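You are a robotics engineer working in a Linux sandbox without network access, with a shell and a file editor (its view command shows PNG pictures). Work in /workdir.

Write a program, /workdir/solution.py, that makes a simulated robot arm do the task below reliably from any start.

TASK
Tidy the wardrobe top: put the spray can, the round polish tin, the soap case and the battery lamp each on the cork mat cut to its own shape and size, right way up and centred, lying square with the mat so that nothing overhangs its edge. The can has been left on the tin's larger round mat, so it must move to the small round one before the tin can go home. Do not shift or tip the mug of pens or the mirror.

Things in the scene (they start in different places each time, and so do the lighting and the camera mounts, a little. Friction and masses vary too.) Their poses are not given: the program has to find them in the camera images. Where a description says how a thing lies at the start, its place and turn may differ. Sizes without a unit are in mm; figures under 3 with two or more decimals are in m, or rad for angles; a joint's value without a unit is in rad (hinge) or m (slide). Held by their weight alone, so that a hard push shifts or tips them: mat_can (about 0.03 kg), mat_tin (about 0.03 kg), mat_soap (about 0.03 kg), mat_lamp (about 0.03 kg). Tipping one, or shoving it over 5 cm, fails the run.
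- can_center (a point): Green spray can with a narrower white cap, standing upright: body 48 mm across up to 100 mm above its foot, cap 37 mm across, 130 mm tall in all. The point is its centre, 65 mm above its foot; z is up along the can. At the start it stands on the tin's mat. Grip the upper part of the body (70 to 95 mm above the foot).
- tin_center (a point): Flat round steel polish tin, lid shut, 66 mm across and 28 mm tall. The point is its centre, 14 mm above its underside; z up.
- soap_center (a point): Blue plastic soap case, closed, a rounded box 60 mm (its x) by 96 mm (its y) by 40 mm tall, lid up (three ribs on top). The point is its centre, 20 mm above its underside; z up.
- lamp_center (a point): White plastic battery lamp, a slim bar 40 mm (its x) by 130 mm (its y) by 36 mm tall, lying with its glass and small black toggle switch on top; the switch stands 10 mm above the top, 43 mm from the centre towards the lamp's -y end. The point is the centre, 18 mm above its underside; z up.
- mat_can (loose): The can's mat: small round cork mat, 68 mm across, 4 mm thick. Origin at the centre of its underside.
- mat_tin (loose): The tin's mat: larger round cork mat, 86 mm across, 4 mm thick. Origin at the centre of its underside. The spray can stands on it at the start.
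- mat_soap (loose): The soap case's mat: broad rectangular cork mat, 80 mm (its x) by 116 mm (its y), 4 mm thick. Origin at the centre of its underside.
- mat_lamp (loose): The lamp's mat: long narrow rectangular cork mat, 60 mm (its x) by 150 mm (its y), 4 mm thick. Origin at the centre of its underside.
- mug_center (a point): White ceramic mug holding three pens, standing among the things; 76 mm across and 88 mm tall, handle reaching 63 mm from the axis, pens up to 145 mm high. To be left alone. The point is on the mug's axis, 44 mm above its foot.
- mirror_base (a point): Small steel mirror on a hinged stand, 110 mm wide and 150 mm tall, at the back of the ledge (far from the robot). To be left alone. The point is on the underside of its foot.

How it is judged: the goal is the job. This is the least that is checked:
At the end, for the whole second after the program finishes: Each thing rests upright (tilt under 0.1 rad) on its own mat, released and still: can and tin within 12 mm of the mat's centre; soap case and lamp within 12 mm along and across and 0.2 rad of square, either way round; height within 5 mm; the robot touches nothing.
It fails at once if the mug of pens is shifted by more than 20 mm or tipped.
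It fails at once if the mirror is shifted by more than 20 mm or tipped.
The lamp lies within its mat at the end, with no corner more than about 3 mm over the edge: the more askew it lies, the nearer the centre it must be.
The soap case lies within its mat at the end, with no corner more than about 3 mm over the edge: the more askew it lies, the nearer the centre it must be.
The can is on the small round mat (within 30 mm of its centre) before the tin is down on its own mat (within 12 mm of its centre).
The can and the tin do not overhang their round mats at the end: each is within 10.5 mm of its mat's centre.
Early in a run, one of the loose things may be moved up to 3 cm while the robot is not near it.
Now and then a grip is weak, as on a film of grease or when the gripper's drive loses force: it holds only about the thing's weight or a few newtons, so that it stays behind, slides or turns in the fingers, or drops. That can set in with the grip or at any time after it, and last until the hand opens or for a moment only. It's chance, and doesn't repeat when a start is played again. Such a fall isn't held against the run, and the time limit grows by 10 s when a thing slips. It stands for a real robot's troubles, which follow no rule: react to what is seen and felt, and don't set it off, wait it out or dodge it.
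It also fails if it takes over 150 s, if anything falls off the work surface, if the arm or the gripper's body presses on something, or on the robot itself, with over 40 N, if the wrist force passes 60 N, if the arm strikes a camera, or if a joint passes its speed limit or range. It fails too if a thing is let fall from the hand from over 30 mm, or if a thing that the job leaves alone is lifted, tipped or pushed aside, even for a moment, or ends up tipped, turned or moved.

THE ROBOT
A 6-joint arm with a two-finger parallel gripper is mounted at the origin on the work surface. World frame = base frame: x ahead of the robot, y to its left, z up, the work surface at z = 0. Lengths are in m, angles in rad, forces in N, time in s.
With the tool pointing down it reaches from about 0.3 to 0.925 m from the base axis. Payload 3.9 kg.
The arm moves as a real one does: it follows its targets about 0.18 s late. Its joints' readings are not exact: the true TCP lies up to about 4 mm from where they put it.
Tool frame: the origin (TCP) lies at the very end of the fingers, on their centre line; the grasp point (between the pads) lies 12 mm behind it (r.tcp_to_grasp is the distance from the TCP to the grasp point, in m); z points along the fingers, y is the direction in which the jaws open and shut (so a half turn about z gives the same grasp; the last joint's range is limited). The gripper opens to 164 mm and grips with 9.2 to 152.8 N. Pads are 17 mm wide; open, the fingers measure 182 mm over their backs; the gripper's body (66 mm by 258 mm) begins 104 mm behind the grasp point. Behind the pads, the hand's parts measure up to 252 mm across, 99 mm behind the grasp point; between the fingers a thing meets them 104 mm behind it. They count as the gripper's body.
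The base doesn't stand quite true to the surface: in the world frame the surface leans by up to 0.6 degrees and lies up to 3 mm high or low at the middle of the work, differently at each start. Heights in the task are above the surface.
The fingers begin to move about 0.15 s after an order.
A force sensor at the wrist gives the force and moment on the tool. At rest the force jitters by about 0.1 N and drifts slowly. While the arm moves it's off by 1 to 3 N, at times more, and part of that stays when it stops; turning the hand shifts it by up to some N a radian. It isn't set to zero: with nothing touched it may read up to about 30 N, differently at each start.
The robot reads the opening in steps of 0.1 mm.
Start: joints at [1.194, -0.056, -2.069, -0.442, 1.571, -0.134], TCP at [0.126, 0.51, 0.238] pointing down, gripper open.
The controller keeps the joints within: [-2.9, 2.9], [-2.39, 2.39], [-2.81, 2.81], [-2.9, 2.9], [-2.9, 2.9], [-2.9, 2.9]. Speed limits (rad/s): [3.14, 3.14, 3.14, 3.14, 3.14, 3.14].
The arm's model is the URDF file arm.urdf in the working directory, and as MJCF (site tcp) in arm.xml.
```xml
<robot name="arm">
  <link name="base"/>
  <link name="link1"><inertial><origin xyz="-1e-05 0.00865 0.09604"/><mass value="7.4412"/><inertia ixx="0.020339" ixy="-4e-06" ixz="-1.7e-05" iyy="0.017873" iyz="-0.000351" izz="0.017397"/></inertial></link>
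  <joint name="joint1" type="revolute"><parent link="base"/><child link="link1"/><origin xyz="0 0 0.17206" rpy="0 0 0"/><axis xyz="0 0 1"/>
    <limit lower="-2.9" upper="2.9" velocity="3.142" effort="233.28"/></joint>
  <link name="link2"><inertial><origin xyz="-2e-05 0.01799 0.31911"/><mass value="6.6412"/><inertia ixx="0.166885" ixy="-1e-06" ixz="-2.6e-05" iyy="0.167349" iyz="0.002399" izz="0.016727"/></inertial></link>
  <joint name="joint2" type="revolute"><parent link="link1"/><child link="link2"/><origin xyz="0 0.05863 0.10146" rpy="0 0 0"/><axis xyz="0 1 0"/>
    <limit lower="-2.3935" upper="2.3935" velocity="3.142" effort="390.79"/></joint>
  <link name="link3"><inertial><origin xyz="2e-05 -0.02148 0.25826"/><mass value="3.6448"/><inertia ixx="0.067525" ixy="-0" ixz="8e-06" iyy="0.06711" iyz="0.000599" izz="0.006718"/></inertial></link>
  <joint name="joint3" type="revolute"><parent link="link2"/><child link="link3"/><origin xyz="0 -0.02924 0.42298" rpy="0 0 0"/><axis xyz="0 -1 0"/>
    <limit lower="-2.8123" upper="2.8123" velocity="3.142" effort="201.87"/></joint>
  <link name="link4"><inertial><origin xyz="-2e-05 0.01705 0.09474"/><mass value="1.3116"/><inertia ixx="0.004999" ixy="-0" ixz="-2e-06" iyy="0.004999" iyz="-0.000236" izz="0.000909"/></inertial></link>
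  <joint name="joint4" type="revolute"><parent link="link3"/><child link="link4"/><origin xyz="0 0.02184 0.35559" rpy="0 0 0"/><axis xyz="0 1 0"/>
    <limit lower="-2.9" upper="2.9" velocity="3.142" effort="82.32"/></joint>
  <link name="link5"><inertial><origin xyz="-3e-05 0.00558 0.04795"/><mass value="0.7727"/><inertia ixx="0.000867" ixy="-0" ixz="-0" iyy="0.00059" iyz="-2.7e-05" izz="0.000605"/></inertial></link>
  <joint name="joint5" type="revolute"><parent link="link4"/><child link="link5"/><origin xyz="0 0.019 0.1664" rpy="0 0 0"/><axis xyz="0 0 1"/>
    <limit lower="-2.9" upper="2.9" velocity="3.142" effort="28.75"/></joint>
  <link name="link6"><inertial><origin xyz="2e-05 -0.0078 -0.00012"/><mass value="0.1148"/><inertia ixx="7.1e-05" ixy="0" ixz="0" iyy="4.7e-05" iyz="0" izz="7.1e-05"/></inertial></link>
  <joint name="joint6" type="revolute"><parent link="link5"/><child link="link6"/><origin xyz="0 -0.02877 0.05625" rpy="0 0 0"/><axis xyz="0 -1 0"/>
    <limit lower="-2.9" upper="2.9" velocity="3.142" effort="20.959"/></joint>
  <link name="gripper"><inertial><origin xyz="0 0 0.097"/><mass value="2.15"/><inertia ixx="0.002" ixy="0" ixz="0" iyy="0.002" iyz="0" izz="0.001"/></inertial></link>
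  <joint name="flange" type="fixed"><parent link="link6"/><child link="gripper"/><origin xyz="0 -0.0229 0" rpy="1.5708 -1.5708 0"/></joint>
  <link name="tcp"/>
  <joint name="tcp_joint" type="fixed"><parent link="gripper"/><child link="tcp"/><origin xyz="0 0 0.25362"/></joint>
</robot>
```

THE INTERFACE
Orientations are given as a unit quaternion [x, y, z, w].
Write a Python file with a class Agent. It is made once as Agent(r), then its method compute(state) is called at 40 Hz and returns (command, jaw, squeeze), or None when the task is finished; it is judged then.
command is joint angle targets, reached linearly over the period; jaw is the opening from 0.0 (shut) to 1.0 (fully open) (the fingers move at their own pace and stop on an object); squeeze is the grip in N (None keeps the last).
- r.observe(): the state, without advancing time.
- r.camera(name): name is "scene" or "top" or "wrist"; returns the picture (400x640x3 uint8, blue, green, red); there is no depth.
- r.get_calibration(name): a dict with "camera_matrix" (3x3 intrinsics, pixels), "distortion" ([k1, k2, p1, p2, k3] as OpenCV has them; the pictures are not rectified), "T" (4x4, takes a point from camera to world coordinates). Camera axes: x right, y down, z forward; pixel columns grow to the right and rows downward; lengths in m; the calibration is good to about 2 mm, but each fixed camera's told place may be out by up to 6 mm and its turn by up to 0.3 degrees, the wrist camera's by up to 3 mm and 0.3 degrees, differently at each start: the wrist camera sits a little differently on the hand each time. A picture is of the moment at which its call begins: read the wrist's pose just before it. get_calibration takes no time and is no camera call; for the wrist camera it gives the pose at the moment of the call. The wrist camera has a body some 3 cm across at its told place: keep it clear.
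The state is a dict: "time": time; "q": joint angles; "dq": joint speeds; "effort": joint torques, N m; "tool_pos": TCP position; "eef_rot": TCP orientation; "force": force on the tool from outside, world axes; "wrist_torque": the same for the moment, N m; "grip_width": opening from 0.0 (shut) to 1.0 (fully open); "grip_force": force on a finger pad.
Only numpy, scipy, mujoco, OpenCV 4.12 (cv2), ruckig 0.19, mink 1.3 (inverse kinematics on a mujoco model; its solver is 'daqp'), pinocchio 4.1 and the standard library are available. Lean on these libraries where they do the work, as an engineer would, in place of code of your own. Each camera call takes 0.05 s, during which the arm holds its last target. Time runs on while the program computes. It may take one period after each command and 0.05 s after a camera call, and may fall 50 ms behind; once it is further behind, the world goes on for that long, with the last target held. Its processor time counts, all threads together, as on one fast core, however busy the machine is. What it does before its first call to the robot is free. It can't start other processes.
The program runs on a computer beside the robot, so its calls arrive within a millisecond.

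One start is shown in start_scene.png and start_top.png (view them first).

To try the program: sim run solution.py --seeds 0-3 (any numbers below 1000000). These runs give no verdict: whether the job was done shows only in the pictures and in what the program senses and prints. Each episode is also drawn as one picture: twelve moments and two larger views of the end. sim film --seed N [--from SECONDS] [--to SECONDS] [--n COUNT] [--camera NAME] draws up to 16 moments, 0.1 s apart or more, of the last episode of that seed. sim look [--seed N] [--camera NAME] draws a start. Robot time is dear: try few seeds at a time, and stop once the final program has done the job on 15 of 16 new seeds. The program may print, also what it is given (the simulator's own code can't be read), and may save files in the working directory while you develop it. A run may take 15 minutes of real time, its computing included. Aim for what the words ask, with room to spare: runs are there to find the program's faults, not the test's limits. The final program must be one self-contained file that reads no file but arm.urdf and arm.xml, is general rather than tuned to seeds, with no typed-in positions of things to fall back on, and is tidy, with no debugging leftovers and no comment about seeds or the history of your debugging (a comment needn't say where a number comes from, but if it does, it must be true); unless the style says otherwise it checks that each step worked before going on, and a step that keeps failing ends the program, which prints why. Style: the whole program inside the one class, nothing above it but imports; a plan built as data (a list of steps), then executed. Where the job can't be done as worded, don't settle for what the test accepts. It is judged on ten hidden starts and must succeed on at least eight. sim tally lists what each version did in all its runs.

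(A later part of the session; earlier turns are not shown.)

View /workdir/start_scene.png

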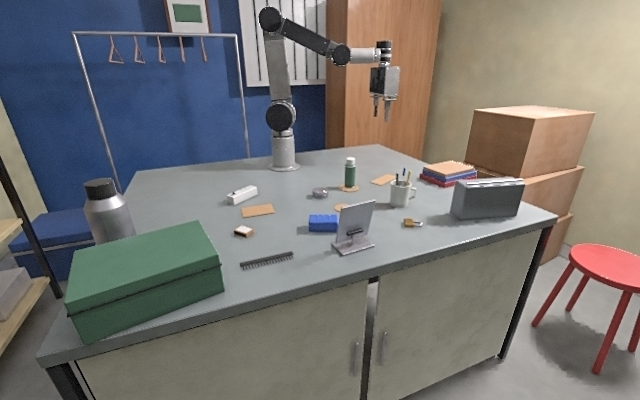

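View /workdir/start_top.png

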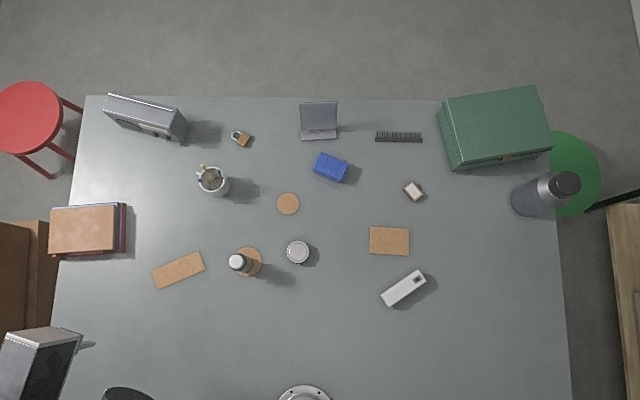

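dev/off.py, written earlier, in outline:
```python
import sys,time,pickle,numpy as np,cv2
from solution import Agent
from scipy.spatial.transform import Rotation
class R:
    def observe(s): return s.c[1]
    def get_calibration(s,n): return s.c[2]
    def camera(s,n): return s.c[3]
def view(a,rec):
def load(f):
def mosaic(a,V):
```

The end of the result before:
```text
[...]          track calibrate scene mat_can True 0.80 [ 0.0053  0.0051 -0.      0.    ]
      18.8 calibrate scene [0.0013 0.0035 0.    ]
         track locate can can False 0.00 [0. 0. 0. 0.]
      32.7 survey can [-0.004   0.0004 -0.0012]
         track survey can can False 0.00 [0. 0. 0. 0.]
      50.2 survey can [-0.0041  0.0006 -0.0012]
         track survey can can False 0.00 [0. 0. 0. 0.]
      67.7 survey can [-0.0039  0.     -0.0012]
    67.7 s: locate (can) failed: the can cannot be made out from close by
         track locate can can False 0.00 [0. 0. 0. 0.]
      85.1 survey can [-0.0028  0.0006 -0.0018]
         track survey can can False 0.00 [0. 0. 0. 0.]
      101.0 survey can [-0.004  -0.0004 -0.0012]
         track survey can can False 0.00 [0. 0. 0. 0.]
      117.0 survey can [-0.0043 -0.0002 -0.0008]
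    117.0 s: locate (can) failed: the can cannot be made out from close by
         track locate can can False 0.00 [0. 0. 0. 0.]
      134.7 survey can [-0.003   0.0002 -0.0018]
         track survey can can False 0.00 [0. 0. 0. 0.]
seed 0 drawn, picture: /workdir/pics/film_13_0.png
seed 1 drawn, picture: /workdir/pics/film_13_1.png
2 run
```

```bash
cd /workdir; cat > dev/crops.py <<'E'
from off import *
C=[]
for s in sys.argv[2:]:
    pics,trace,tracks=pickle.load(open(f'data/run{s}.pkl','rb')); r=R(); r.c=pics[0]; a=Agent(r)
    for n,i,ok,pose,sh,cur,sc,surf in tracks:
        if sys.argv[1]!='all' and n not in sys.argv[1].split(','): continue
        a.camera_shift=sh; v=view(a,pics[i]); P=a.project(v,a.posed(a.edges(n)[0],pose)); c=np.round(P.mean(0))
        im=cv2.undistort(pics[i][3],pics[i][2]['camera_matrix'],pics[i][2]['distortion'])
        im=cv2.resize(cv2.getRectSubPix(im,(140,140),tuple(c.tolist())),None,fx=2.25,fy=2.25,interpolation=cv2.INTER_CUBIC)
        for p in (P-c+70)*2.25-.5: cv2.circle(im,tuple(np.round(p).astype(int).tolist()),1,(0,0,255),-1)
        cv2.putText(im,f'{s} {cur}:{n} {sc:.2f}',(2,14),0,.5,(0,255,255)); C.append(im)
C+=[C[0]*0]*(-len(C)%6)
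cv2.imwrite('m1.png',np.vstack([np.hstack(C[i:i+6]) for i in range(0,len(C),6)]))
E
python3 dev/crops.py all 0
python3 - <<'E'
import pickle,numpy as np
p,t,k=pickle.load(open('data/run0.pkl','rb'))
for n in('tin','lamp'):
  i=max(j for j,x in enumerate(t) if x[0]=='set_down '+n)
  print(n,' '.join('%.1f'%x[1]['force'][2] for x in t if x[0]=='set_down '+n))
  for x in t[i-6:i+22:2]: print(x[0],'%.4f %.4f'%(x[2][2],x[1]['tool_pos'][2]),x[1]['force'].round(1),round(x[1]['grip_width']*164,1),round(x[1]['grip_force'],1))
for n in('can','tin','soap','lamp'):
  for a in('grasp ','carry '): print(a,n,' '.join('%.1f'%x[1]['force'][2] for x in [x for x in t if x[0]==a+n][::4]))
E
```

View /workdir/m1.png

View /workdir/pics/film_13_0.png

```text
tin -12.1 -12.4 -12.3 -12.3 -12.2 -12.1 -12.0 -12.0 -12.3 -12.5 -12.4 -12.2 -12.2 -12.5 -12.5 -12.5 -12.4 -12.3 -12.5 -12.5 -12.4 -12.4 -12.3 -12.3 -12.2 -12.2 -12.2 -12.4 -12.5 -12.3 -12.3 -12.3 -12.2 -12.3 -12.3 -12.3 -12.1 -12.1 -12.3 -12.4 -12.4 -12.1 -12.2 -12.0 -12.0 -12.1 -12.4 -12.3 -12.2 -12.2 -12.3 -12.2 -12.3 -12.1 -12.4 -12.2 -12.3 -12.1 -12.2 -12.0 -12.3 -12.3 -12.5 -12.4 -12.3 -12.4 -12.4 -12.2 -12.4 -12.4 -12.6 -12.3 -12.6 -12.6 -12.6 -12.6 -12.5 -12.2 -12.2 -12.4 -12.5 -12.3 -12.5 -12.5 -12.5 -12.3 -12.3 -12.2 -12.5 -12.4 -12.0 -12.3 -12.2 -12.3 -12.4 -0.3 -1.0
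set_down tin 0.0087 0.0114 [  2.4 -10.2 -12. ] 65.6 22.0
set_down tin 0.0080 0.0108 [  2.6 -10.7 -12.2] 65.6 22.0
set_down tin 0.0073 0.0100 [  2.6 -10.5 -12.4] 65.6 22.0
set_down tin 0.0071 0.0098 [ 0.3 -8.5 -1. ] 65.6 22.0
release tin 0.0071 0.0098 [-0.5 -7.7  5.9] 65.6 22.0
release tin 0.0071 0.0098 [-1.6 -7.5 10.4] 65.6 22.0
release tin 0.0071 0.0098 [-1.9 -7.4 12.7] 65.6 22.0
release tin 0.0071 0.0093 [  2.8  -9.8 -10.8] 66.6 0.0
release tin 0.0071 0.0082 [  2.3 -10.2 -12.1] 71.6 0.0
release tin 0.0071 0.0077 [  2.5 -10.5 -11.9] 78.3 0.0
release tin 0.0071 0.0075 [  2.5 -10.5 -11.6] 84.3 0.0
release tin 0.0071 0.0073 [  2.4 -10.4 -11.8] 86.7 0.0
release tin 0.0071 0.0072 [  2.5 -10.4 -11.7] 87.6 0.0
release tin 0.0071 0.0072 [  2.5 -10.4 -11.5] 87.8 0.0
lamp -12.6 -12.7 -12.7 -12.7 -12.7 -12.5 -12.6 -12.6 -13.0 -13.3 -12.9 -12.8 -12.4 -12.4 -12.6 -12.7 -12.5 -12.7 -12.3 -12.4 -12.5 -12.5 -12.6 -12.6 -12.8 -12.6 -12.6 -12.4 -12.7 -12.7 -12.9 -12.6 -12.8 -12.8 -12.5 -12.6 -12.7 -13.0 -12.8 -12.9 -12.8 -13.0 -13.1 -13.0 -13.2 -13.0 -12.9 -12.7 -12.9 -12.8 -13.0 -13.2 -12.8 -12.8 -12.7 -13.0 -12.7 -12.7 -12.7 -12.5 -12.4 -12.5 -12.7 -12.4 -12.5 -12.9 -12.8 -12.5 -12.8 -12.9 -12.8 -12.8 -12.6 -12.7 -12.7 -12.8 -12.8 -12.9 -12.8 -12.6 -12.6 -12.7 -12.8 -12.5 -12.6 -12.3 -12.5 -12.5 -12.9 -12.7 -12.6 -13.0 -12.6 -12.5 -12.9 -12.8 -10.9 -8.8 -7.8
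set_down lamp 0.0145 0.0172 [  4.4   7.1 -12.6] 39.9 22.0
set_down lamp 0.0138 0.0165 [  4.6   7.1 -12.9] 39.9 22.0
set_down lamp 0.0131 0.0158 [  3.8   6.4 -10.9] 39.9 22.0
set_down lamp 0.0129 0.0155 [ 4.2  5.9 -7.8] 39.9 22.0
release lamp 0.0129 0.0153 [2.7 4.9 0.7] 39.9 22.0
release lamp 0.0129 0.0153 [1.3 4.1 5.4] 39.9 22.0
release lamp 0.0129 0.0153 [0.7 3.3 8.1] 39.9 22.0
release lamp 0.0129 0.0149 [  4.4   6.1 -11.3] 40.9 0.0
release lamp 0.0129 0.0139 [  3.7   6.8 -11.8] 45.8 0.0
release lamp 0.0129 0.0134 [  3.8   7.1 -11.6] 52.5 0.0
release lamp 0.0129 0.0132 [  4.1   6.9 -11.4] 58.4 0.0
release lamp 0.0129 0.0130 [  4.3   6.9 -11.5] 60.7 0.0
release lamp 0.0129 0.0130 [  4.1   6.9 -11.5] 61.6 0.0
release lamp 0.0129 0.0129 [  4.2   7.1 -11.5] 61.8 0.0
grasp  can -11.8 -11.7 -11.5 -12.0 -11.4 -11.4 -11.4 -11.6 -11.7 -12.0 -11.9 -10.8 -9.0 -10.0 -12.4 -12.7 -12.9 -11.5 -11.1 -11.3 -11.0 -11.8 -11.3 -11.4 -11.5 -11.3 -11.7 -12.3 -12.2 -11.9 -11.7 -11.6 -11.6 -11.8 -11.2
carry  can -11.2 -11.2 -13.7 -14.6 -13.4 -12.3 -12.6 -13.3 -13.4 -13.4 -13.5 -13.0 -13.8 -14.0 -14.0 -12.3 -12.6 -13.0 -13.3 -14.5 -12.7 -13.4 -13.4 -13.8 -13.4 -13.4
grasp  tin -11.8 -11.7 -10.9 -11.6 -11.4 -10.7 -11.6 -12.1 -12.0 -11.8 -11.6 -10.0 -9.8 -9.2 -10.5 -11.9 -12.6 -12.5 -13.0 -13.5 -12.6 -11.1 -11.3 -11.3 -12.1 -12.5 -11.9 -11.7 -11.7 -11.4 -11.6 -11.5 -11.1
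carry  tin -11.0 -10.8 -13.0 -13.8 -11.9 -11.9 -11.2 -12.1 -12.5 -12.5 -12.6 -12.6 -13.1 -12.2 -11.9 -12.1 -12.7 -13.3 -12.5 -12.0 -12.6 -12.4
grasp  soap -11.8 -11.5 -11.5 -12.2 -12.4 -12.2 -12.1 -11.6 -11.9 -11.7 -11.5 -11.5 -9.3 -9.4 -10.3 -9.7 -11.4 -12.4 -13.3 -12.7 -12.0 -10.9 -11.5 -11.2 -11.3 -11.6 -12.2 -12.7 -12.0 -11.5 -11.7 -11.6 -11.7 -11.3
carry  soap -10.8 -10.4 -13.6 -14.9 -13.2 -12.4 -12.1 -12.8 -13.1 -13.3 -13.6 -13.0 -12.5 -12.8 -13.5 -13.9 -12.2 -11.9 -12.4 -11.4 -12.2 -13.3 -11.7 -13.3 -13.0
grasp  lamp -11.6 -11.6 -11.8 -11.8 -11.7 -11.9 -11.6 -11.1 -11.4 -11.8 -11.8 -11.4 -9.7 -10.3 -11.3 -12.4 -11.8 -12.3 -13.1 -12.9 -11.4 -10.9 -10.4 -11.0 -11.2 -11.4 -11.2 -12.0 -12.2 -11.9 -11.5 -11.6 -11.5 -11.7 -11.0
carry  lamp -10.6 -10.5 -13.7 -14.5 -13.4 -12.8 -12.4 -12.7 -12.9 -12.9 -13.2 -13.0 -13.3 -13.6 -12.2 -12.4 -13.0 -13.7 -12.7 -12.5 -13.4 -13.7 -12.6 -13.5 -12.6 -13.7 -13.6 -11.8 -13.5 -12.9 -12.7 -13.4 -12.9 -12.2 -12.4 -13.5 -13.2 -13.2 -12.6 -12.3 -13.0 -12.6
```

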